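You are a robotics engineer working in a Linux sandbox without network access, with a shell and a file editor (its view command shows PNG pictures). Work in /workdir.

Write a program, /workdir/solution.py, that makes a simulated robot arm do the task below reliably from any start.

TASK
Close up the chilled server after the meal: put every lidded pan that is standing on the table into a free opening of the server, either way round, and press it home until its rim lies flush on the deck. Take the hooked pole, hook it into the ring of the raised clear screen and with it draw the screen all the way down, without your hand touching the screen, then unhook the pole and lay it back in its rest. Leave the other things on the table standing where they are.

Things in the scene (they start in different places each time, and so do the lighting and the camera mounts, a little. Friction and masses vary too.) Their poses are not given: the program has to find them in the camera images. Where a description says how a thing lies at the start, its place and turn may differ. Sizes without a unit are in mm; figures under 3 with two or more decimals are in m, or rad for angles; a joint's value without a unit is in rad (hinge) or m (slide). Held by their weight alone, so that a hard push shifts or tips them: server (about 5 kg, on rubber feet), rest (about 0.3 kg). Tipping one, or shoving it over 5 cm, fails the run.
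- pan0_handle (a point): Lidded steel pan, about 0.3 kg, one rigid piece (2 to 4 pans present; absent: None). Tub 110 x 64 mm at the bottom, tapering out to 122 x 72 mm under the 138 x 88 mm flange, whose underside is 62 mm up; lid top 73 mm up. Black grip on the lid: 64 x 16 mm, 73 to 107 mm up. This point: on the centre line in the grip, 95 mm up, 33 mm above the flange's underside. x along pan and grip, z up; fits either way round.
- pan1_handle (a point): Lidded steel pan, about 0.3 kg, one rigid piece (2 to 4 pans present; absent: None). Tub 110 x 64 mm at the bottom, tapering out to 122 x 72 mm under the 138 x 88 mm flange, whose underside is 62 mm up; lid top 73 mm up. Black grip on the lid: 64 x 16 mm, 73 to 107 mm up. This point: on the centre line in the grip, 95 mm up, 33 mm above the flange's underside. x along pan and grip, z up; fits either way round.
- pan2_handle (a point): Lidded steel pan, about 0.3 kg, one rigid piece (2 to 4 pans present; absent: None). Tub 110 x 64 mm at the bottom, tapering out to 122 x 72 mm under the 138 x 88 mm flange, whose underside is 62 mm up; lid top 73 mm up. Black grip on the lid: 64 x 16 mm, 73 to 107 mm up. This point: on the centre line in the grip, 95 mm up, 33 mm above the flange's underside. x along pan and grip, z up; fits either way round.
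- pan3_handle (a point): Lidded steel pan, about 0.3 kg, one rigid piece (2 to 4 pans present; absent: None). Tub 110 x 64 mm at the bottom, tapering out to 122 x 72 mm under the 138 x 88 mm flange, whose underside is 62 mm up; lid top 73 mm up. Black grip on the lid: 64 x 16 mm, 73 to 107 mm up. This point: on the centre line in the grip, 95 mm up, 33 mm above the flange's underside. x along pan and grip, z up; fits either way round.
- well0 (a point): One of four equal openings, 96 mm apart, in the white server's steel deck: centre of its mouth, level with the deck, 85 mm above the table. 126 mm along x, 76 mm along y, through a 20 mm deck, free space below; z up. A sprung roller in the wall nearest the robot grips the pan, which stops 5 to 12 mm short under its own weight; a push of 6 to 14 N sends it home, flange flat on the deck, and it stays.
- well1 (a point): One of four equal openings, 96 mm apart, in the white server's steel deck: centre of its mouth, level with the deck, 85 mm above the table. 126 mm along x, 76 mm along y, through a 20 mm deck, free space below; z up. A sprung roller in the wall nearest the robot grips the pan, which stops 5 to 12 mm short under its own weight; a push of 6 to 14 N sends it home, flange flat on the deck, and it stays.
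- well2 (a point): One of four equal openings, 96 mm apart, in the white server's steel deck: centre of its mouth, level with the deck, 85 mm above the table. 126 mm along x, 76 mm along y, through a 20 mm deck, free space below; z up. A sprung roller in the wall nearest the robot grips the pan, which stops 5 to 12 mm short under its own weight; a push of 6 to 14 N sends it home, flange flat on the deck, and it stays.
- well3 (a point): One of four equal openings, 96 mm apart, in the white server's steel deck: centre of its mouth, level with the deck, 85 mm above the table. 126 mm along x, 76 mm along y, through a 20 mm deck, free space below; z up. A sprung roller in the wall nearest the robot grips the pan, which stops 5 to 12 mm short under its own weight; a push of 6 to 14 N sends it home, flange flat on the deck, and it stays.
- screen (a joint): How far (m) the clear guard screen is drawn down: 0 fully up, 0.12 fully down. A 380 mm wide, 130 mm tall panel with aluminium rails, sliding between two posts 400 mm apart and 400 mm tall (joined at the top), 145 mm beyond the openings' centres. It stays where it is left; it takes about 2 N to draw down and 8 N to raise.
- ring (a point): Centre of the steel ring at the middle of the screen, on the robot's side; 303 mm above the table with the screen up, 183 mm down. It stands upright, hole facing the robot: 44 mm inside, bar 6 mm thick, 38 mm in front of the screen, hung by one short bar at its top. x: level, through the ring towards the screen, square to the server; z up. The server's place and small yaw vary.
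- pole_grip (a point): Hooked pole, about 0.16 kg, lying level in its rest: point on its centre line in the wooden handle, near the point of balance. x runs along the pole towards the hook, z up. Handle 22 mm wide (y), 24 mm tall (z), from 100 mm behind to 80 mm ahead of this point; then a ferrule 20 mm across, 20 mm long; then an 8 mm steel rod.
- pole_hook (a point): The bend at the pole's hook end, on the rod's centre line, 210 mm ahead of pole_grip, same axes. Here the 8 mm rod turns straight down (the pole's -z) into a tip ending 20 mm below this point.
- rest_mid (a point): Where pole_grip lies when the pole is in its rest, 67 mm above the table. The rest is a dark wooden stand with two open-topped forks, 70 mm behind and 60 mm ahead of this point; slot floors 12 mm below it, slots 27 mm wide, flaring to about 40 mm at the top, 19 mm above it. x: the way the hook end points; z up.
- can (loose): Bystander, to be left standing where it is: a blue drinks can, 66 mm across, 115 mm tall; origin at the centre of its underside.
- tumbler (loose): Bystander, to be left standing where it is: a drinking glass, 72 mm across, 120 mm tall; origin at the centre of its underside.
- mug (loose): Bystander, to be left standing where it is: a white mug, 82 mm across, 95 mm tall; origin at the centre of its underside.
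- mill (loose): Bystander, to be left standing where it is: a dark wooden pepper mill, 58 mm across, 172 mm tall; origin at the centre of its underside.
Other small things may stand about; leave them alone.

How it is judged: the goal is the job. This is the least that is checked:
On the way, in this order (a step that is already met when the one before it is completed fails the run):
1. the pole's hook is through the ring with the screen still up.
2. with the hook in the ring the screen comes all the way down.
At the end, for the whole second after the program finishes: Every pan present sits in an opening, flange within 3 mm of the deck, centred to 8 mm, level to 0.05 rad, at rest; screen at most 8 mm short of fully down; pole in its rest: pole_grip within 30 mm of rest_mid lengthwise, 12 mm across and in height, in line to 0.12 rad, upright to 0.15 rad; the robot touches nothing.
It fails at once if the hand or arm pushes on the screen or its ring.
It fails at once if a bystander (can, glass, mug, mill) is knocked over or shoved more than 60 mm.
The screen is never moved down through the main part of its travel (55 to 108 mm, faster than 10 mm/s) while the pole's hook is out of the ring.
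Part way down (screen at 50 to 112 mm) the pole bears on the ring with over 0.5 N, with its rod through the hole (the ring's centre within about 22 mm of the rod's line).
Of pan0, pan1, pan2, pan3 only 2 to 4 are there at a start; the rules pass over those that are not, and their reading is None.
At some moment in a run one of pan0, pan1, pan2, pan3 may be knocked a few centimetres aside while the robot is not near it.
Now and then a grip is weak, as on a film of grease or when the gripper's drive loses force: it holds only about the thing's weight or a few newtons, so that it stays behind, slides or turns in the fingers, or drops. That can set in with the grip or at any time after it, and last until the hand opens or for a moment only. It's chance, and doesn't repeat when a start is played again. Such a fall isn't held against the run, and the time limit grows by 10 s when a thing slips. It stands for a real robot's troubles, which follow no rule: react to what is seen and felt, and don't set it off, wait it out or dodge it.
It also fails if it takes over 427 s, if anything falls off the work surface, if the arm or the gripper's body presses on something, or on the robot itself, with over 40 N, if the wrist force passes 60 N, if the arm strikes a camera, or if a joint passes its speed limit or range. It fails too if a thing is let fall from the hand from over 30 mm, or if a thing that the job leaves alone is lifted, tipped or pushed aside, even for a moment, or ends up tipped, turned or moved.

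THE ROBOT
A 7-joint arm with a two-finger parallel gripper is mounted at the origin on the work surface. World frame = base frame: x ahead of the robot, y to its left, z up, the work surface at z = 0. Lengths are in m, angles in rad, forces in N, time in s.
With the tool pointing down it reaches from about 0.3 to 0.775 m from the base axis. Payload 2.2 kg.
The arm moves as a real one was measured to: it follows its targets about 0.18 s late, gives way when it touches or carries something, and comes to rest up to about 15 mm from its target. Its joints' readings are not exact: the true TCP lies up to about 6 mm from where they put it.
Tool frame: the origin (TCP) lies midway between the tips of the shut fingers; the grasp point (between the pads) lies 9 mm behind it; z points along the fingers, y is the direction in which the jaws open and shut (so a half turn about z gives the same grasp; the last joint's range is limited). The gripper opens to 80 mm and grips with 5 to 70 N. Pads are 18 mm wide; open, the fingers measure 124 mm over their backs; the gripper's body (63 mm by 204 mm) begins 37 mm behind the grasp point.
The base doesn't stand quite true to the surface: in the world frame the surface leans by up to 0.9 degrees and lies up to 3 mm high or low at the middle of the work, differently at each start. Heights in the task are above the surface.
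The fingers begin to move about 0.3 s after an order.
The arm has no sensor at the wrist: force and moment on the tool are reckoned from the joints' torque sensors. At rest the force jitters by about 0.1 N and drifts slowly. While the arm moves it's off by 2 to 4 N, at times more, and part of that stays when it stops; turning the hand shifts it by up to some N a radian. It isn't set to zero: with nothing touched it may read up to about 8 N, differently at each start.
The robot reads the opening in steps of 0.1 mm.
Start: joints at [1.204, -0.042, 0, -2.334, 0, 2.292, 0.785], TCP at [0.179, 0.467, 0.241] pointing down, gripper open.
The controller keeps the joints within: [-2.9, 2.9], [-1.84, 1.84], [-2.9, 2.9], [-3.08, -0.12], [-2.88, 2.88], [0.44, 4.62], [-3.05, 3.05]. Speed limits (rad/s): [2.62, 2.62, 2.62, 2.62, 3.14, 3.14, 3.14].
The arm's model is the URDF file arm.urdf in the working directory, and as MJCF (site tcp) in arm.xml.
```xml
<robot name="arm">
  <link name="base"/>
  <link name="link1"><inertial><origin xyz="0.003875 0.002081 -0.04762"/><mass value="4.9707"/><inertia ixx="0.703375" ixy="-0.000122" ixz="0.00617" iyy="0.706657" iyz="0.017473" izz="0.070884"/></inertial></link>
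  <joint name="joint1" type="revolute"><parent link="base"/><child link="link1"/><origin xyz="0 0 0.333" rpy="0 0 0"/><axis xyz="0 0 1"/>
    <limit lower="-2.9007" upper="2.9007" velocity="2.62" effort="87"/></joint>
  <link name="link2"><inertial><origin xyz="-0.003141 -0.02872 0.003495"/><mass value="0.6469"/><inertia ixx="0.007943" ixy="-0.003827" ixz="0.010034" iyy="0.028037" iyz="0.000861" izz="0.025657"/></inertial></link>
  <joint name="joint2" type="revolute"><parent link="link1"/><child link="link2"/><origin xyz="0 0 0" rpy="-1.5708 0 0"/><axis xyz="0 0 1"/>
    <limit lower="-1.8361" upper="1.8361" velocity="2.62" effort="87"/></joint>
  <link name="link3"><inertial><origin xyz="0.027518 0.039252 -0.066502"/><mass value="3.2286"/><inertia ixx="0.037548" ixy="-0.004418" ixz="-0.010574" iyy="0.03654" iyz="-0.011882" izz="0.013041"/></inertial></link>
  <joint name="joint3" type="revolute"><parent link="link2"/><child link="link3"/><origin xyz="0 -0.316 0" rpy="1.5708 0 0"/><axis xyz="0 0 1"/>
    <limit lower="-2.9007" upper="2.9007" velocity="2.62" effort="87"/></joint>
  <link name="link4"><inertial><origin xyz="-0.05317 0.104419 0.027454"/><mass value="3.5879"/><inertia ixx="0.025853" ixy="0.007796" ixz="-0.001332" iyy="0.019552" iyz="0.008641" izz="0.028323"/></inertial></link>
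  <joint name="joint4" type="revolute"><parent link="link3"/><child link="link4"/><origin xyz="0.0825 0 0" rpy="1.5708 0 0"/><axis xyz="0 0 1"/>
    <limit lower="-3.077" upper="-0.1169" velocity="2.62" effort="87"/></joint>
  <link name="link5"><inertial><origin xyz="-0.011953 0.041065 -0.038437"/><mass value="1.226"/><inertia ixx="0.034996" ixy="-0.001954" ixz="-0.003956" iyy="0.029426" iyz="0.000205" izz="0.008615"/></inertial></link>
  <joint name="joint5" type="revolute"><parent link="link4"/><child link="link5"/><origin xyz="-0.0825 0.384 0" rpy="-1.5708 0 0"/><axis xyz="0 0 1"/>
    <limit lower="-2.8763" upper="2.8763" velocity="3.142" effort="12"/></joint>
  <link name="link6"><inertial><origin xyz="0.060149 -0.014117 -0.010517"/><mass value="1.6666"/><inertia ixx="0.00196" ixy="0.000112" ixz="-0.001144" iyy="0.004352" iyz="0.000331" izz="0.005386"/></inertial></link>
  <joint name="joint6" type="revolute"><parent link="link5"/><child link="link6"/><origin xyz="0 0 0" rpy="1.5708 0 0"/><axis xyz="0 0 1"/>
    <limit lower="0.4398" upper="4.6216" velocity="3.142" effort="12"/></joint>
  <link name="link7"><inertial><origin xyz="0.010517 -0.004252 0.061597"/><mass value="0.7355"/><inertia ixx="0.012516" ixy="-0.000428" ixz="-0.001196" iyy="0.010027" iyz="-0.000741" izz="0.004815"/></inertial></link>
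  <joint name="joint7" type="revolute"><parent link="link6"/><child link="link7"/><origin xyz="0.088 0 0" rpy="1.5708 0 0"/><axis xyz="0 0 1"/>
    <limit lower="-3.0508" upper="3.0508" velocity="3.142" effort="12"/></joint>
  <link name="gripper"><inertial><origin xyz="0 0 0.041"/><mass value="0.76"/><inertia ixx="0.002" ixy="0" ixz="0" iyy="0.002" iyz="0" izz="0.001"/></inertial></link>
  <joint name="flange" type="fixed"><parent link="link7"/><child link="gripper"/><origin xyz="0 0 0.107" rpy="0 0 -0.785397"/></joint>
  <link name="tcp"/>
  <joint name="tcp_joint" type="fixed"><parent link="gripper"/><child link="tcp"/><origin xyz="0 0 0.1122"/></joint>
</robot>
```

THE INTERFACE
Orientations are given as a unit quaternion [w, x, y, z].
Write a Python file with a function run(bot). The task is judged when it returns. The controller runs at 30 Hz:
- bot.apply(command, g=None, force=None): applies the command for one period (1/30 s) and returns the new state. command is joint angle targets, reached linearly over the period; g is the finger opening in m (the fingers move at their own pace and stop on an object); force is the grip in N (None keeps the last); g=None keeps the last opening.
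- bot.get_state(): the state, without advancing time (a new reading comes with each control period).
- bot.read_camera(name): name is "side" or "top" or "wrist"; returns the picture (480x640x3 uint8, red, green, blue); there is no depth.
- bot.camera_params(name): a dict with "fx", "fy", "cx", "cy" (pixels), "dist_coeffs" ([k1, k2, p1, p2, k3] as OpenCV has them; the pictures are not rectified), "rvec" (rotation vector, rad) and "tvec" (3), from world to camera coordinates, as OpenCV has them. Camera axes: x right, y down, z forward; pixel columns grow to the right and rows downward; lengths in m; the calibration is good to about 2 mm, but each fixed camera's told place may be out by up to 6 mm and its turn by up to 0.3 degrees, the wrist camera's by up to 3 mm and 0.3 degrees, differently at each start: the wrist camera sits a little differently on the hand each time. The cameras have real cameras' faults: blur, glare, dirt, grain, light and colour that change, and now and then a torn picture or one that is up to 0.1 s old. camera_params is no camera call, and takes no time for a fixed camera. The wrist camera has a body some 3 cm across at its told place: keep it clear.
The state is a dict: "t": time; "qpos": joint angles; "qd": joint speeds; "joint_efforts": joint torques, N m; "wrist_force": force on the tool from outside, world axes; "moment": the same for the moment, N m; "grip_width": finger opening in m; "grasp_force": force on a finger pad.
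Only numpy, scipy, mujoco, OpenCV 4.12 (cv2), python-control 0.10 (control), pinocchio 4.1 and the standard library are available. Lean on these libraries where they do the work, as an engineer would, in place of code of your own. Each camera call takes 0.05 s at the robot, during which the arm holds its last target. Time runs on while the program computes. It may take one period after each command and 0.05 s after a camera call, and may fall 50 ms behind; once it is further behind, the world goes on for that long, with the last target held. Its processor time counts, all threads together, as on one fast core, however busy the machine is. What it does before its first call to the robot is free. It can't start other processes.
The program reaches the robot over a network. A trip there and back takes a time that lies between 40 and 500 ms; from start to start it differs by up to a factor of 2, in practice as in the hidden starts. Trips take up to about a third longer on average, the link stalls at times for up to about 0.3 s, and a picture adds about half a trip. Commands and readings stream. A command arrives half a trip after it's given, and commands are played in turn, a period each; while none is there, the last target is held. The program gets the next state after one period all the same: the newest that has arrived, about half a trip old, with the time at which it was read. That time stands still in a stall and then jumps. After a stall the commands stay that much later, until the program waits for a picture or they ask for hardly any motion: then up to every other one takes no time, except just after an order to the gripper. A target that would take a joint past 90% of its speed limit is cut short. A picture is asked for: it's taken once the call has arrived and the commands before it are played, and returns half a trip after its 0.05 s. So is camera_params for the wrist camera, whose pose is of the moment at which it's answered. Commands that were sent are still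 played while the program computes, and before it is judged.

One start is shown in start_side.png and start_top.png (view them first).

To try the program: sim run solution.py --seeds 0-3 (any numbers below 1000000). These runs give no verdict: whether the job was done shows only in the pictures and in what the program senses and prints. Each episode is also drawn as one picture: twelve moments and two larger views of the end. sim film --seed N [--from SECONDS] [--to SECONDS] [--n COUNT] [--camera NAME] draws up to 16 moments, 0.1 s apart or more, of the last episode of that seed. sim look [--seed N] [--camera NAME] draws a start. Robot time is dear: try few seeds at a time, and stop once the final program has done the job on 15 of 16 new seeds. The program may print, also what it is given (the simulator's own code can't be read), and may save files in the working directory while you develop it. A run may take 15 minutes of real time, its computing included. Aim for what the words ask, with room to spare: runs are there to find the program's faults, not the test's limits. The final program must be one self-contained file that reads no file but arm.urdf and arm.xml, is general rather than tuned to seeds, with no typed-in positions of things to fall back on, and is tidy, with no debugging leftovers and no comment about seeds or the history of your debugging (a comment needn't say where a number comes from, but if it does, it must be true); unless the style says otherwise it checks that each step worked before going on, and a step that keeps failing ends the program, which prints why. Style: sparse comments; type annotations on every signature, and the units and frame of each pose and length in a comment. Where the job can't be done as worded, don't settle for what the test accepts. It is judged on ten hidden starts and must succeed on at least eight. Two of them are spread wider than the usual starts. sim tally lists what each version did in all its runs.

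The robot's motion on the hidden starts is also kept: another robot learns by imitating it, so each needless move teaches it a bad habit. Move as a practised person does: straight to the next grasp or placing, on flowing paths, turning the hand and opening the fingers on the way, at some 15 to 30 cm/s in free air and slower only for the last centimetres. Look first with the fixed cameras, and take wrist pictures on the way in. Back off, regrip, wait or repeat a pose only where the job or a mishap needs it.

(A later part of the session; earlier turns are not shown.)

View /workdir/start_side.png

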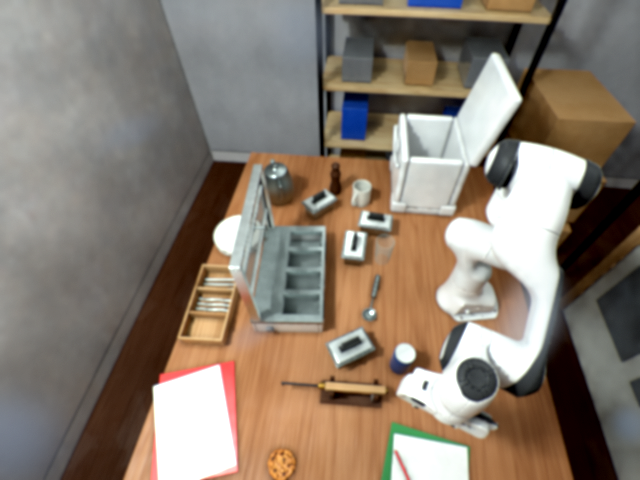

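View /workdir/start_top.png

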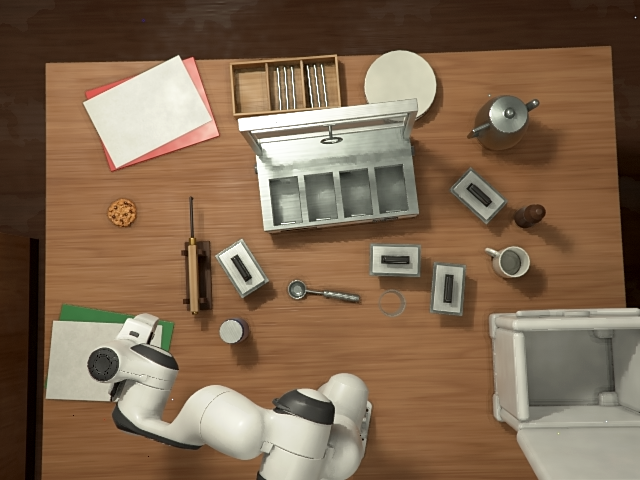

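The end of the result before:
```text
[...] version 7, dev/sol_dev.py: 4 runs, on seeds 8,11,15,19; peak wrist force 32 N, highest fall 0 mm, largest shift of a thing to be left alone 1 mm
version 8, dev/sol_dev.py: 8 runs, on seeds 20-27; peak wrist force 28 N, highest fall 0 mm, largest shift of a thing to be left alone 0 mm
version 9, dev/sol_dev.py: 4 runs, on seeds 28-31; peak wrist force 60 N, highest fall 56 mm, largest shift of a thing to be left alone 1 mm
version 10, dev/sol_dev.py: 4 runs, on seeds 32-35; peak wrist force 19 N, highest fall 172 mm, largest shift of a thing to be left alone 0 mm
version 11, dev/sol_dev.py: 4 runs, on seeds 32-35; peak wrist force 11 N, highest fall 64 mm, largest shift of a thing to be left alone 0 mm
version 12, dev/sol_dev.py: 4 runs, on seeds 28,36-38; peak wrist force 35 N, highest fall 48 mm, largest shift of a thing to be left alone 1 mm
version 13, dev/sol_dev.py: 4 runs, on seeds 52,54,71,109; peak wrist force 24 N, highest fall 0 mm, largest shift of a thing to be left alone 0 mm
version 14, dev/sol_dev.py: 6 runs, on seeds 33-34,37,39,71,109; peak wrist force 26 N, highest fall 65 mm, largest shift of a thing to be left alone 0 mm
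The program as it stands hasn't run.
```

```bash
cd /workdir && sed -n 262,520p src/f_task.py
```

```bash
cd /workdir && cat src/a_head.py src/d_arm.py
```

```text
            return None
        knocked = distance(told, seen) > (0.014 if world.server_seen else 0.020) or abs(offset(told, seen)[5]) > 0.12
        say("moved", offset(told, seen), knocked)  #DEV
        if not knocked:
            world.adopt(told, seen)
        world.pans[0] = seen
        return self.assign() if knocked else plan

    def lost(self) -> bool:
        """Whether the pan has left the fingers; notes its place for as long as it has not."""
        if self.arm.width <= self.width - 0.006:
            return True
        self.last_held = self.arm.hand @ self.held
        return False

    def see_held(self, view: View, doubt: bool) -> bool:
        """Refine the gripped pan's pose; doubt: it may have turned in the fingers. False if it is not seen."""
        hand, steps = self.arm.hand, spread(0.004, 0.001)
        found = best_fit(view, PAN.edges, hand @ shifts(steps, steps, steps) @ self.held,
                         slack(self.held, (0.002, 0.002, 0.002), (0.005, 0.008, 0.008)), PAN.solids, tries=3)
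        log("held", view, found, PAN.edges)  #DEV
        if doubt or found.score < 0.7:
            slipped = self.world.see_slipped(view, PAN, inv(hand) @ found.pose, 0.4, 0.012, 0.02)
            found = slipped if slipped.score > found.score + 0.07 else found
        if found.score > 0.55:
            self.held = inv(hand) @ found.pose
        return found.score > 0.55

    def hand_at(self, plan: PanPlan, height: float) -> Array:
        """World hand pose (m) with the gripped pan height (m) above its seat."""
        return self.world.well(plan.well) @ pose((0, 0, height), plan.turn) @ inv(self.held)

    def short(self, plan: PanPlan) -> float:
        """How far (m) the gripped pan is above its seat."""
        return offset(self.world.well(plan.well), self.arm.hand @ self.held)[2]

    def seat(self, pan: Array, plan: PanPlan) -> bool:
        """Take the pan at this world pose (m) to its opening and press it home; False if the grip fails."""
        arm, self.last_held = self.arm, pan
        self.world.grip(pan, plan.grasp)
        if not arm.grips(plan.grasp.width):
            return False
        self.held = inv(plan.grasp.hand @ shifted(offset(plan.grasp.on(pan), arm.hand)[:3] * (1, 0, 1)))
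        self.width, free_force = arm.width, arm.force[2]
        if (self.sunk(pan, plan.well) and arm.move([(self.hand_at(plan, 0), 0.04)], 0.4, stop=self.lost, free=0)
                and self.press(plan, free_force)):
            return True
        return self.bring(plan) and self.insert(plan, doubt=tilt_of(pan) > 0.06)

    def bring(self, plan: PanPlan) -> bool:
        """Carry the pan over its opening; one whose grip feels weak as it rises is set down again."""
        world, arm, pick = self.world, self.arm, self.arm.hand
        arm.order(lift=PAN_WEIGHT)
        if world.travel(self.hand_at(plan, POISE), world.floor() + 0.022 + PAN_HEIGHT - self.held[2, 3],
                        [*hand_boxes(self.width), *placed(self.held, PAN_BODY[:2])], world.obstacles(),
                        stop=lambda: self.lost() or (arm.weak and distance(arm.hand, pick) < 0.01)):
            return True
        if not self.lost():
            over = raised(pick, max(0, arm.here[2, 3] - pick[2, 3]))
            arm.move([(over, 0.2), (pick, 0.14)], 0.4, stop=self.lost, free=0)
        return False

    def insert(self, plan: PanPlan, doubt: bool) -> bool:
        """Lower the pan into its opening and press it home; False if it is lost."""
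        world, arm = self.world, self.arm

        def blocked() -> bool:
            return self.lost() or (self.short(plan) > 0.03 and arm.force[2] - free_force > 12)

        for attempt in range(ATTEMPTS):
            view = arm.look()
            if self.lost():
                return False
            seen = self.see_held(view, doubt or attempt > 0 or arm.weak)
            world.see_server(view, placed(arm.hand @ self.held, PAN_BODY))
            if not (seen and world.server_seen):
                continue
            free_force = arm.force[2]
            legs = [(self.hand_at(plan, height), speed)
                    for height, speed in ((0.072, 0.08), (0.055, 0.06), (0.012, 0.11), (0, 0.07))]
            lowered = arm.move(legs, 0.35, stop=blocked, free=0.4)
            if arm.wait(1.0 if lowered else PERIOD, lambda: self.short(plan) < 0.024) and self.press(plan, free_force):
                return True
            if self.lost():
                return False
            arm.order(lift=PAN_WEIGHT)
            if not arm.move([(self.hand_at(plan, POISE), 0.12)], 0.4, stop=self.lost, free=0):
                return False
        raise Failure("a pan will not go into its opening")

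    def press(self, plan: PanPlan, free_force: float) -> bool:
        """Press until the pan bears the push with its flange on the deck. free_force: world z, untouched, N."""
        arm, home = self.arm, self.world.well(plan.well)
        for push in (PRESS, PRESS + 7, PRESS + 14):
            if self.lost() or self.short(plan) > 0.025:
                break
            arm.order(lift=-push)
            arm.wait(0.35)
            self.see_held(arm.look(), push > PRESS)
            pan = inv(home) @ arm.hand @ self.held
            say("short", pan[:3, 3], tilt_of(pan), "F %.1f" % (arm.force[2] - free_force))  #DEV
            flush = pan[2, 3] < 0.004 and norm(pan[:2, 3]) < 0.008 and tilt_of(pan) < 0.05
            if flush and arm.force[2] - free_force > 18 and not self.lost():
                self.world.seated[plan.well] = home
                return True
        return False

    def find_fallen(self) -> Array | None:
        """World pose (m) of the pan that left the fingers: on the table, or askew on the deck or in an opening."""
        world, arm = self.world, self.arm
        spot, others = world.table(PAN_HEIGHT, self.last_held), [*world.pans, *world.seated.values()]
        x, y, _ = carry(inv(world.server), spot[:3, 3])
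        on_deck = inside(world.server, CABINET, spot[:3, 3], 0.02)
        low = 0.255 if on_deck else np.clip(self.last_held[2, 3] + 0.06, 0.18, 0.25)
        askew = [raised(spot, z) @ pose(pitch=pitch, roll=roll)
                 for z, pitch, roll in product((0, 0.025, 0.05, DECK_HEIGHT), spread(0.5, 0.25), spread(1.0, 0.2))]
        for aside, height in ((0, low), (0.06, 0.255), (-0.06, 0.255)):
            place = carry(world.server, np.array([min(x, -0.02) if on_deck else x, y + aside, height - DECK_HEIGHT]))
            world.travel(pose(place, yaw_of(arm.here)), place[2], hand_boxes(arm.width), world.obstacles())
            view = arm.look()
            for planes in [askew] if on_deck else [[spot], askew]:
                seen = see_pan(view, planes, 0.11, others)
                if seen is not None:
                    return seen
        return None

    def seat_all(self) -> None:
        world, plan, mishaps = self.world, None, 0
        while world.pans:
            plan = plan or self.approach()
            owed, fallen = 0, None
            if plan is not None:
                owed = len(world.pans)
                seated = self.seat(world.pans.pop(0), plan)
                self.arm.release(plan.grasp.opening)
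                if seated:
                    plan = None
                    continue
                print("A pan was not held firmly")
                say("pan lost at", self.last_held[:3, 3], "w", self.arm.width)  #DEV
                fallen = self.find_fallen()
            mishaps += 1
            if mishaps > 2 * ATTEMPTS:
                raise Failure("the pans keep getting away")
            if fallen is None:
                plan = None
                world.list_pans(world.survey())
                if len(world.pans) < owed:
                    raise Failure("a pan has fallen and is not to be found standing anywhere")
            else:
                world.pans.insert(0, fallen)
                plan = self.assign()


# ---------------------------------------------------------------- drawing the screen

THREAD = 0.009  # the rod above the ring's centre when the hook is centred in the hole, m
BEARING = 0.018  # the rod below the ring's centre when it bears on the ring, m
HOOK_DEPTH = 0.017  # the hook beyond the ring, m
FLEX = 0.003  # how far hand, pole and ring give way in the draw, m
DOWN = TRAVEL - 0.004  # drop from which the screen counts as down, m
RIGHTING = 0.96  # roll that takes a pole on its side past tipping upright, rad
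POLE_OPENING = 0.050  # m
# Best at the point of balance with the hand tipped up, so that the wrist camera looks ahead.
POLE_GRASPS = [Grasp(shifted((x, 0, z - PAD)) @ swing(-pitch), 0.022, POLE_OPENING,
                     0.35 - pitch + 4 * abs(x) + 30 * (z - 0.003) + 2 * abs(roll), roll)
               for pitch, x, z, roll in product((0.35, 0.26, 0.13, 0), (0, 0.02, 0.035, -0.02, -0.04),
                                                (0.003, 0.008), (0, -0.17, 0.17))]


@dataclass
class Hold:
    """The pole in the fingers."""
    pose: Array  # hand frame, m
    width: float  # between the pads, m
    marks: Array  # its markings when last found

    @property
    def on_side(self) -> bool:
        """The handle is 2 mm taller than it is wide."""
        return self.width > 0.023

    def lost(self, arm: Arm) -> bool:
        return arm.width < self.width - 0.005

    def boxes(self) -> list[Box]:
        """Hand and pole; hand frame, m."""
        return [*hand_boxes(self.width), *placed(self.pose, POLE_BODY)]

    def hook_at(self, ring: Array, hand: Array) -> Array:
        """Offset (m, rad) of the pole's bend from the ring, in the ring's frame, for these world poses."""
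        return offset(ring, hand @ self.pose @ shifted((HOOK, 0, 0)))

    def hand_for(self, ring: Array, ahead: float, up: float, pitch: float = 0.0) -> Array:
        """World hand pose (m) with the pole pitched (rad) and its bend ahead of and above (m) world pose ring."""
        return ring @ pose((ahead, 0, up), pitch=pitch) @ shifted((-HOOK, 0, 0)) @ inv(self.pose)


def fit_pole(view: View, guess: Array, pitch: float) -> Fit:
    """Fit the pole from a world pose (m) that may be well off lengthwise and in height, and by pitch (rad)."""
    for ahead, up in ((0.04, 0.006), (0.012, 0.02)):
        steps = shifts(spread(ahead, 0.001), spread(0.002, 0.001), spread(up, 0.002))
        found = best_fit(view, POLE.edges, guess @ steps, (0.004, 0.004, 0.006, 0.003, pitch, 0.03), tries=4)
        guess = found.pose
    return found


def markings(view: View, pole: Array) -> Array:
    """The steps of colour from handle to rod along the top of a pole at this world pose (m), as a unit vector."""
    colour = view.tint(pole, np.arange(0.055, 0.120, 0.0005), spread(0.003, 0.001), 0.009).mean(1)
    steps = (colour[4:] - colour[:-4]).ravel()
    return steps / (norm(steps) + 1e-9)


def tip_side(view: View, pole: Array) -> int:
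    """If the pole at this world pose (m) lies on its side: 1 for the hook's tip along its y, -1 for against."""
    def colour(x: float, y: float) -> Array:
        """Round a point (m) in the pole's frame."""
        return view.tint(pole @ shifted((x, y, 0)), spread(0.003, 0.001), spread(0.003, 0.001), 0).mean((0, 1))

    steel = colour(HOOK - 0.01, 0)
    return min((-1, 1), key=lambda side: norm(colour(HOOK, 0.015 * side) - steel)
               / norm(colour(HOOK + 0.012, 0.015 * side) - steel))


def rail_plainness(view: View, ring: Array) -> float:
    """How much more even in colour the screen's rail is than what lies below it, -1 to 1; ring: world pose, m."""
    ys = np.r_[np.arange(-0.17, -0.03, 0.004), np.arange(0.03, 0.17, 0.004)]
    below, front, top = (np.std(view.tint(ring, (x,), ys, z) @ (1, 0, -1)) + 0.01
                         for x, z in ((0.033, -0.101), (0.033, -0.090), (0.038, -0.083)))
    return float(np.tanh(np.log(below / max(front, top))))


class ScreenJob:
    def __init__(self, world: World) -> None:
        self.world, self.arm = world, world.arm
        self.grasp = POLE_GRASPS[0]
        self.side = 1  # tip_side of the pole as last seen lying

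    def choose_grasp(self) -> None:
        """The best grasp that is clear where the pole lies and at its rest, and reaches the lowered ring."""
        world = self.world
        picks, lays = ([grasp.on(place) for grasp in POLE_GRASPS] for place in (world.pole, world.rest))
        costs = world.crowding(picks + lays, hand_boxes(POLE_OPENING), world.obstacles(world.pole))
        costs = costs.reshape(2, -1).max(0)
        costs += [grasp.effort + 3 * max(0, tilt_of(pick) - 0.42) for grasp, pick in zip(POLE_GRASPS, picks)]
        lowest = world.ring(TRAVEL) @ shifted((-HOOK - 0.03, 0, 0))
        for margin, number in product((0.14, 0.06), np.argsort(costs)):
            hands = picks[number], lowest @ POLE_GRASPS[number].hand
            if costs[number] < BARRED and all(self.arm.reaches(hand, margin) for hand in hands):
                self.grasp = POLE_GRASPS[number]
                say("pole grasp", hand_vector(self.grasp.hand), self.grasp.roll, costs[number])  #DEV
                return
        raise Failure("there is no grasp of the pole that is clear and within reach")

    def hover(self, pole: Array) -> None:
        """Go above the pole at this world pose (m), tipped up so that the wrist camera sees the hook."""
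        world = self.world
        spot = pole @ shifted((max(0.012, self.grasp.hand[0, 3]), 0, HOVER + 0.004))
```

```text
"""Close up the chilled server: seat the pans, then draw the screen down with the hooked pole.

The fixed cameras find everything roughly; the wrist camera refines each thing on the way in.
Lengths are in m, angles in rad, forces in N, times in s. A pose is a 4x4 matrix, in the
world (robot base) frame unless its comment names another frame.
"""
from collections import deque
from collections.abc import Callable, Iterable, Sequence
from dataclasses import dataclass, field
from functools import cached_property
from itertools import product
from typing import Any

import cv2
import mujoco
import numpy as np
from numpy.linalg import inv, norm
from scipy.interpolate import make_interp_spline
from scipy.ndimage import maximum_filter1d, uniform_filter1d
from scipy.optimize import linear_sum_assignment
from scipy.spatial.transform import Rotation

Array = np.ndarray
Vec = Sequence[float] | Array
Box = tuple[Array, Array]  # pose of the centre; half sizes, m
Leg = tuple[Array, float]  # world hand pose to pass, m; speed towards it, m/s

ATTEMPTS = 4

cv2.setNumThreads(1)


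# ---------------------------------------------------------------- geometry

def pose(xyz: Vec = (0, 0, 0), yaw: float = 0.0, pitch: float = 0.0, roll: float = 0.0) -> Array:
    """xyz in m; turns in rad about z, then the new y, then the new x."""
    out = np.eye(4)
    out[:3, :3] = Rotation.from_euler("ZYX", [yaw, pitch, roll]).as_matrix()
    out[:3, 3] = xyz
    return out


def shifted(xyz: Vec) -> Array:
    """Pose of a shift (m) without a turn."""
    out = np.eye(4)
    out[:3, 3] = xyz
    return out


def shifts(xs: Vec, ys: Vec, zs: Vec) -> Array:
    """Poses of a grid of shifts (m)."""
    return np.array([shifted(xyz) for xyz in product(xs, ys, zs)])


def nudge(step: Vec) -> Array:
    """Pose of a shift (m) and a rotation vector (rad)."""
    out = np.eye(4)
    out[:3, :3] = cv2.Rodrigues(np.array(step[3:], float))[0]
    out[:3, 3] = step[:3]
    return out


def offset(a: Array, b: Array) -> Array:
    """Shift (m) and rotation vector (rad) from pose a to pose b, in a's frame."""
    rel = inv(a) @ b
    return np.r_[rel[:3, 3], Rotation.from_matrix(rel[:3, :3]).as_rotvec()]


def carry(frame: Array, points: Array) -> Array:
    """Points (m) given in a frame, expressed in that frame's parent."""
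    return points @ frame[:3, :3].T + frame[:3, 3]


def raised(frame: Array, height: float) -> Array:
    """The pose moved up the world's z by height, m."""
    out = frame.copy()
    out[2, 3] += height
    return out


def distance(a: Array, b: Array) -> float:
    """Between two world poses as seen from above, m."""
    return float(norm((a - b)[:2, 3]))


def spread(reach: float, step: float) -> list[float]:
    """Multiples of step within +-reach, nearest to zero first."""
    count = round(reach / step)
    return sorted((step * i for i in range(-count, count + 1)), key=abs)


def yaw_of(frame: Array) -> float:
    """Heading (rad) of a pose's x axis in its parent frame."""
    return float(np.arctan2(frame[1, 0], frame[0, 0]))


def tilt_of(frame: Array) -> float:
    """Angle (rad) between a pose's z axis and its parent's."""
    return float(np.arccos(np.clip(frame[2, 2], -1, 1)))


def box(x: Vec, y: Vec, z: Vec) -> Box:
    """Box from its (low, high) limits in m."""
    limits = np.array([x, y, z], float)
    return pose(limits.mean(1)), np.abs(np.diff(limits)[:, 0]) / 2


def placed(frame: Array, boxes: Iterable[Box]) -> list[Box]:
    """Boxes (m) given in a frame, expressed in that frame's parent."""
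    return [(frame @ centre, half) for centre, half in boxes]


# ---------------------------------------------------------------- the arm

# Hand frame: origin at the TCP, x towards the wrist camera, y across the jaws, z up the fingers.
TOOL_TO_HAND = pose(roll=np.pi)
PAD = 0.009  # grasp point above the TCP, m
FLANGE_HEIGHT = 0.1122  # above the TCP, m
PERIOD = 1 / 30  # s
# Model of the arm's response, in SI units: springs and dampers at the joints and at the flange; joint friction.
JOINT_SPRING, FLANGE_SPRING = np.diag([40, 30, 50, 25, 35, 25, 10]), np.diag([400] * 3 + [15] * 3)
JOINT_DAMPER, FLANGE_DAMPER = np.diag([4, 6, 5, 5, 3, 2, 1]), np.diag([37] * 3 + [2] * 3)
FRICTION = np.array([0.65, 1.15, 0.6, 1.22, 0.8, 0.43, 0.5])
TURN_RATE = 1.3  # rad/s
JOINT_RATE = 1.9  # rad/s
FAST = 0.27  # m/s
INNER_REACH = 0.34  # from the base axis, m
GRIP = 70.0  # N
FINGER_DELAY = 0.3  # s


class Failure(Exception):
    """A step that cannot be completed."""


def swing(pitch: float) -> Array:
    """Pose (hand frame, m) of a turn by pitch (rad) about the line between the pads."""
    return pose((0, 0, PAD), pitch=pitch) @ shifted((0, 0, -PAD))


def hand_vector(hand: Array) -> Array:
    """x, y, z (m), yaw, pitch, roll (rad) of a world hand pose, with the yaw unwound as the last joint needs it."""
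    yaw, pitch, roll = Rotation.from_matrix(hand[:3, :3]).as_euler("ZYX")
    middle = np.arctan2(hand[1, 3], hand[0, 3]) + np.pi / 4
    return np.r_[hand[:3, 3], middle + (yaw - middle + np.pi) % (2 * np.pi) - np.pi, pitch, roll]


def track_poses(track: Array) -> Array:
    """World poses (m) of hand vectors."""
    poses = np.tile(np.eye(4), (len(track), 1, 1))
    poses[:, :3, :3] = Rotation.from_euler("ZYX", track[:, 3:6]).as_matrix()
    poses[:, :3, 3] = track[:, :3]
    return poses


def make_track(start: Array, legs: Sequence[Leg], blend: float = 0.6) -> Array:
    """Hand vectors, one per period, from world pose start (m) through the legs; corners are rounded over blend s."""
    points = np.array([hand_vector(hand) for hand in (start, *(hand for hand, _ in legs))])
    steps = np.diff(points, axis=0)
    spans = np.maximum(norm(steps[:, :3], axis=1) / [speed for _, speed in legs],
                       norm(steps[:, 3:], axis=1) / TURN_RATE)
    times = np.r_[0, np.cumsum(spans + 1e-3)]
    window = np.hanning(round(blend / PERIOD) + 2)[1:-1]
    clock = np.arange(1 - len(window), times[-1] / PERIOD + len(window)) * PERIOD
    return np.stack([np.convolve(np.interp(clock, times, column), window / window.sum(), "valid")
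                     for column in points.T], axis=1)


def arc(start: Array, end: Array, bulge: Array) -> Array:
    """World hand poses from start to end, bowed aside by bulge (m) and as far as it takes to clear the base."""
    a, b = hand_vector(start), hand_vector(end)
    share = np.linspace(0, 1, 9)[:, None]
    middle = (a + b)[:2] / 2 + bulge[:2]
    middle *= max(1, min(INNER_REACH, norm(a[:2]), norm(b[:2])) / norm(middle))
    return track_poses(a + share * (b - a) + 4 * share * (1 - share) * np.r_[middle - (a + b)[:2] / 2, np.zeros(4)])


class Kinematics:
    def __init__(self) -> None:
        self.model = mujoco.MjModel.from_xml_path("arm.xml")
        self.data = mujoco.MjData(self.model)

    def hand(self, q: Array) -> Array:
        """World hand pose (m) at joint angles q (rad)."""
        self.data.qpos[:] = q
        mujoco.mj_kinematics(self.model, self.data)
        mujoco.mj_comPos(self.model, self.data)
        tool = np.eye(4)
        tool[:3, :3], tool[:3, 3] = self.data.site_xmat[0].reshape(3, 3), self.data.site_xpos[0]
        return tool @ TOOL_TO_HAND

    def links(self, q: Array) -> Array:
        """World origins (m) of the arm's links at joint angles q (rad)."""
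        self.hand(q)
        return self.data.xpos.copy()

    def jacobian(self, point: Array) -> Array:
        """Of a world point (m) fixed to the hand, at the joint angles last given."""
        out = np.zeros((6, 7))
        mujoco.mj_jac(self.model, self.data, out[:3], out[3:], point, self.model.body("gripper").id)
        return out

    def solve(self, goal: Array, q: Array, rounds: int = 30, relax: float = 0.4) -> Array:
        """Joint angles (rad) for a world hand pose (m); the spare freedom untwists the arm at rate relax."""
        for i in range(rounds):
            hand = self.hand(q)
            error = np.r_[goal[:3, 3] - hand[:3, 3], cv2.Rodrigues(goal[:3, :3] @ hand[:3, :3].T)[0].ravel()]
            jac = self.jacobian(hand[:3, 3])
            pull = -relax * q * [0, 0, 0.5, 0, 1.5, 0, 0] * (i < rounds - 2)
            step = pull + jac.T @ np.linalg.solve(jac @ jac.T + 1e-6 * np.eye(6), error - jac @ pull)
            q = q + step / max(1.0, np.abs(step).max() / 0.4)
        return q

    def margin(self, q: Array) -> float:
        """Least distance of any joint from its limit, rad."""
        return float(np.minimum(q - self.model.jnt_range[:, 0], self.model.jnt_range[:, 1] - q).min())


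def hand_boxes(opening: float) -> list[Box]:
    """Gripper body, camera, wrist (two boxes) and fingers at this opening; hand frame, m."""
    reach = opening / 2 + 0.022
    return [box((-0.0315, 0.0315), (-0.102, 0.102), (0.046, 0.112)),
            box((0.053, 0.090), (-0.021, 0.015), (0.074, 0.112)),
            box((-0.048, 0.048), (-0.100, 0.048), (0.112, 0.170)),
            box((-0.055, 0.055), (-0.055, 0.055), (0.170, 0.300)),
            box((-0.011, 0.011), (-reach, reach), (0, 0.046))]


def hand_in_view(opening: float) -> list[Box]:
    """The parts of the hand that the wrist camera sees at this opening; hand frame, m."""
    parts = [box((-0.022, 0.022), (-0.11, 0.11), (0.051, 0.11))]
    for side in (-1, 1):
        parts += [box((-0.011, 0.011), side * (opening / 2 + np.array([-0.001, 0.016])), (-0.001, 0.022)),
                  box((-0.013, 0.013), side * (opening / 2 + np.array([0.001, 0.029])), (0.018, 0.06))]
    return parts


class Arm:
    """Plays hand tracks, leading the targets so that the soft, sticky arm ends up on them."""

    def __init__(self, bot: Any, kinematics: Kinematics) -> None:
        self.bot, self.kin = bot, kinematics
        self.state = bot.get_state()
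        self.sliding = np.zeros(7)  # which way friction was last overcome, -1 to 1
        self.bias = np.zeros(7)  # learnt joint torque error, N m
        self.lift = self.lift_wanted = 0.0  # upward force fed forward at the hand, N
        self.gripper: dict[str, float] = {}  # order that goes out with the next command
        self.recent: deque[Array] = deque([self.q], maxlen=30)  # joint angles lately aimed at, rad
        self.at_rest = True  # whether the newest reading shows the end of the last move
        self.wrist_lens = bot.camera_params("wrist")
        self.mount = inv(self.hand) @ camera_pose(self.wrist_lens)  # wrist camera; hand frame, m

    @property
    def q(self) -> Array:
        """Joint angles as last read, rad."""
        return np.array(self.state["qpos"])

    @property
    def hand(self) -> Array:
        """World pose (m) as last read."""
        return self.kin.hand(self.q)

    @property
    def start(self) -> Array:
        """Joint angles (rad) from which the next move begins."""
        return self.q if self.at_rest else self.recent[-1]

    @property
    def here(self) -> Array:
        """World hand pose (m) from which the next move begins."""
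        return self.kin.hand(self.start)

    @property
    def width(self) -> float:
        """Between the fingers, m."""
        return float(self.state["grip_width"])

    @property
    def weak(self) -> bool:
        """Whether the shut fingers press with much less than the force ordered."""
        return self.state["grasp_force"] < 0.6 * GRIP

    @property
    def force(self) -> Array:
        """On the hand from outside, world axes, N."""
        return np.array(self.state["wrist_force"])

    def look(self, name: str = "wrist") -> View:
        image = self.bot.read_camera(name)
        self.state, self.at_rest = self.bot.get_state(), True
        if name != "wrist":
            return View(image, self.bot.camera_params(name))
        view = View(image, self.wrist_lens, self.hand @ self.mount)
        view.hand = placed(self.hand, hand_in_view(self.width))
        return view

    def order(self, opening: float | None = None, lift: float | None = None) -> None:
        """Set the fingers' opening (m) or the upward force at the hand (N), from the next command on."""
        if opening is not None:
            self.gripper = {"g": opening, "force": GRIP}
        if lift is not None:
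            self.lift_wanted = lift

    def step(self, q: Array, speed: Array, accel: Array, learn: bool) -> None:
        """One period towards joint angles q (rad), moving at speed (rad/s) and accel (rad/s2)."""
        hand = self.kin.hand(q)
        jac = self.kin.jacobian(carry(hand, np.array([0, 0, FLANGE_HEIGHT])))
        spring = JOINT_SPRING + jac.T @ FLANGE_SPRING @ jac
        self.sliding = np.clip(self.sliding + np.clip(speed * PERIOD / 4e-4, -0.6, 0.6), -1, 1)
        self.lift += np.clip(self.lift_wanted - self.lift, -3, 3)
        self.recent.append(q)
        if learn:
            gaps = np.array(self.recent) - self.q
            gap = gaps[np.argmin(norm(gaps, axis=1))]
            calm = np.exp(-norm(self.state["qd"]) / 0.35)
            self.bias = np.clip(self.bias + 1.3 * PERIOD * calm * np.clip(spring @ gap, -1, 1), -1.2, 1.2)
        inertia = np.zeros(7)
        mujoco.mj_makeM(self.kin.model, self.kin.data)
        mujoco.mj_mulM(self.kin.model, self.kin.data, inertia, accel)
        torque = (inertia + (JOINT_DAMPER + jac.T @ FLANGE_DAMPER @ jac) @ speed + FRICTION * self.sliding
                  + self.bias + self.kin.jacobian(hand[:3, 3])[2] * self.lift)
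        low, high = self.kin.model.jnt_range.T
        target = np.clip(q + np.linalg.solve(spring, torque), low + 0.02, high - 0.02)
        self.state, self.gripper = self.bot.apply(target, **self.gripper), {}

    def reaches(self, hand: Array, margin: float = 0.14) -> bool:
        """Whether a world hand pose (m) leaves every joint margin (rad) from its limits."""
        return self.kin.margin(self.kin.solve(hand, self.start)) > margin

    def row_of(self, hand: Array, point: Array) -> float:
        """The row of the wrist picture in which a world point (m) would appear from a world hand pose."""
        _, y, z = carry(inv(hand @ self.mount), point)
        return self.wrist_lens["cy"] + self.wrist_lens["fy"] * y / z

    def joint_track(self, track: Array) -> Array | None:
        """Joint angles (rad) for a hand track, or None if the arm cannot follow it."""
        joints = [self.start]
        for hand, stride in zip(track_poses(track), norm(np.diff(track, axis=0, prepend=track[:1]), axis=1)):
            joints.append(self.kin.solve(hand, joints[-1], 3, min(0.1, 8 * stride)))
        joints = np.array([*joints, joints[-1]])
        if min(map(self.kin.margin, joints)) < 0.03:
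            return None
        excess = np.abs(np.diff(joints, axis=0)).max(1) / PERIOD / JOINT_RATE
        if excess.max() > 1:
            periods = uniform_filter1d(maximum_filter1d(np.maximum(excess, 1), 9), 9)
            clock = np.r_[0, np.cumsum(periods)]
            joints = make_interp_spline(clock, joints)(np.linspace(0, clock[-1], round(clock[-1]) + 1))
        return joints

    def follow(self, track: Array, stop: Callable[[], bool] | None = None, free: float = 1.0,
               cue: tuple[float, float] | None = None) -> bool:
        """Play a hand track; False if stop() ended it early.

        free: the share of the track that is clear of contact.
        cue: when to order the fingers (s from the start, or from the end if negative) and to what opening (m).
        """
        joints = self.joint_track(track)
        if joints is None:
            raise Failure("a move is out of the arm's reach")
        speeds = np.gradient(joints, PERIOD, axis=0)
        accels = np.gradient(speeds, PERIOD, axis=0)
        self.recent.append(joints[0])
        self.at_rest = False
        for i in range(1, len(joints)):
            if cue and i == max(1, round(cue[0] / PERIOD) % len(joints)):
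                self.order(opening=cue[1])
            self.step(joints[i], speeds[i], accels[i], i <= free * len(joints))
            if stop and stop():
                for share in np.linspace(1, 0, 6):
                    self.step(self.recent[-1] + share * speeds[i] * PERIOD, share * speeds[i], np.zeros(7), False)
                self.wait(0.6)
                self.at_rest = True
                return False
        return True

    def move(self, legs: Sequence[Leg], blend: float = 0.6, **options: Any) -> bool:
        return self.follow(make_track(self.here, legs, blend), **options)

    def wait(self, seconds: float, until: Callable[[], bool] | None = None) -> bool:
        """Stay put for at most seconds; True as soon as until() holds."""
        for _ in range(round(seconds / PERIOD)):
            if until and until():
                return True
            self.step(self.recent[-1], np.zeros(7), np.zeros(7), False)
        return False

    def grips(self, width: float) -> bool:
        """Wait for the closing fingers; True if they stop on something width (m) wide."""
        self.wait(1.5, lambda: not self.weak or self.width < width - 0.004)
        self.at_rest = True
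        return abs(self.width - width) < 0.004 and not self.weak

    def release(self, opening: float) -> None:
        """Ease off and open the fingers to opening (m), giving them time to leave the thing."""
        self.order(opening, lift=0)
        self.wait(FINGER_DELAY + 0.1)
```

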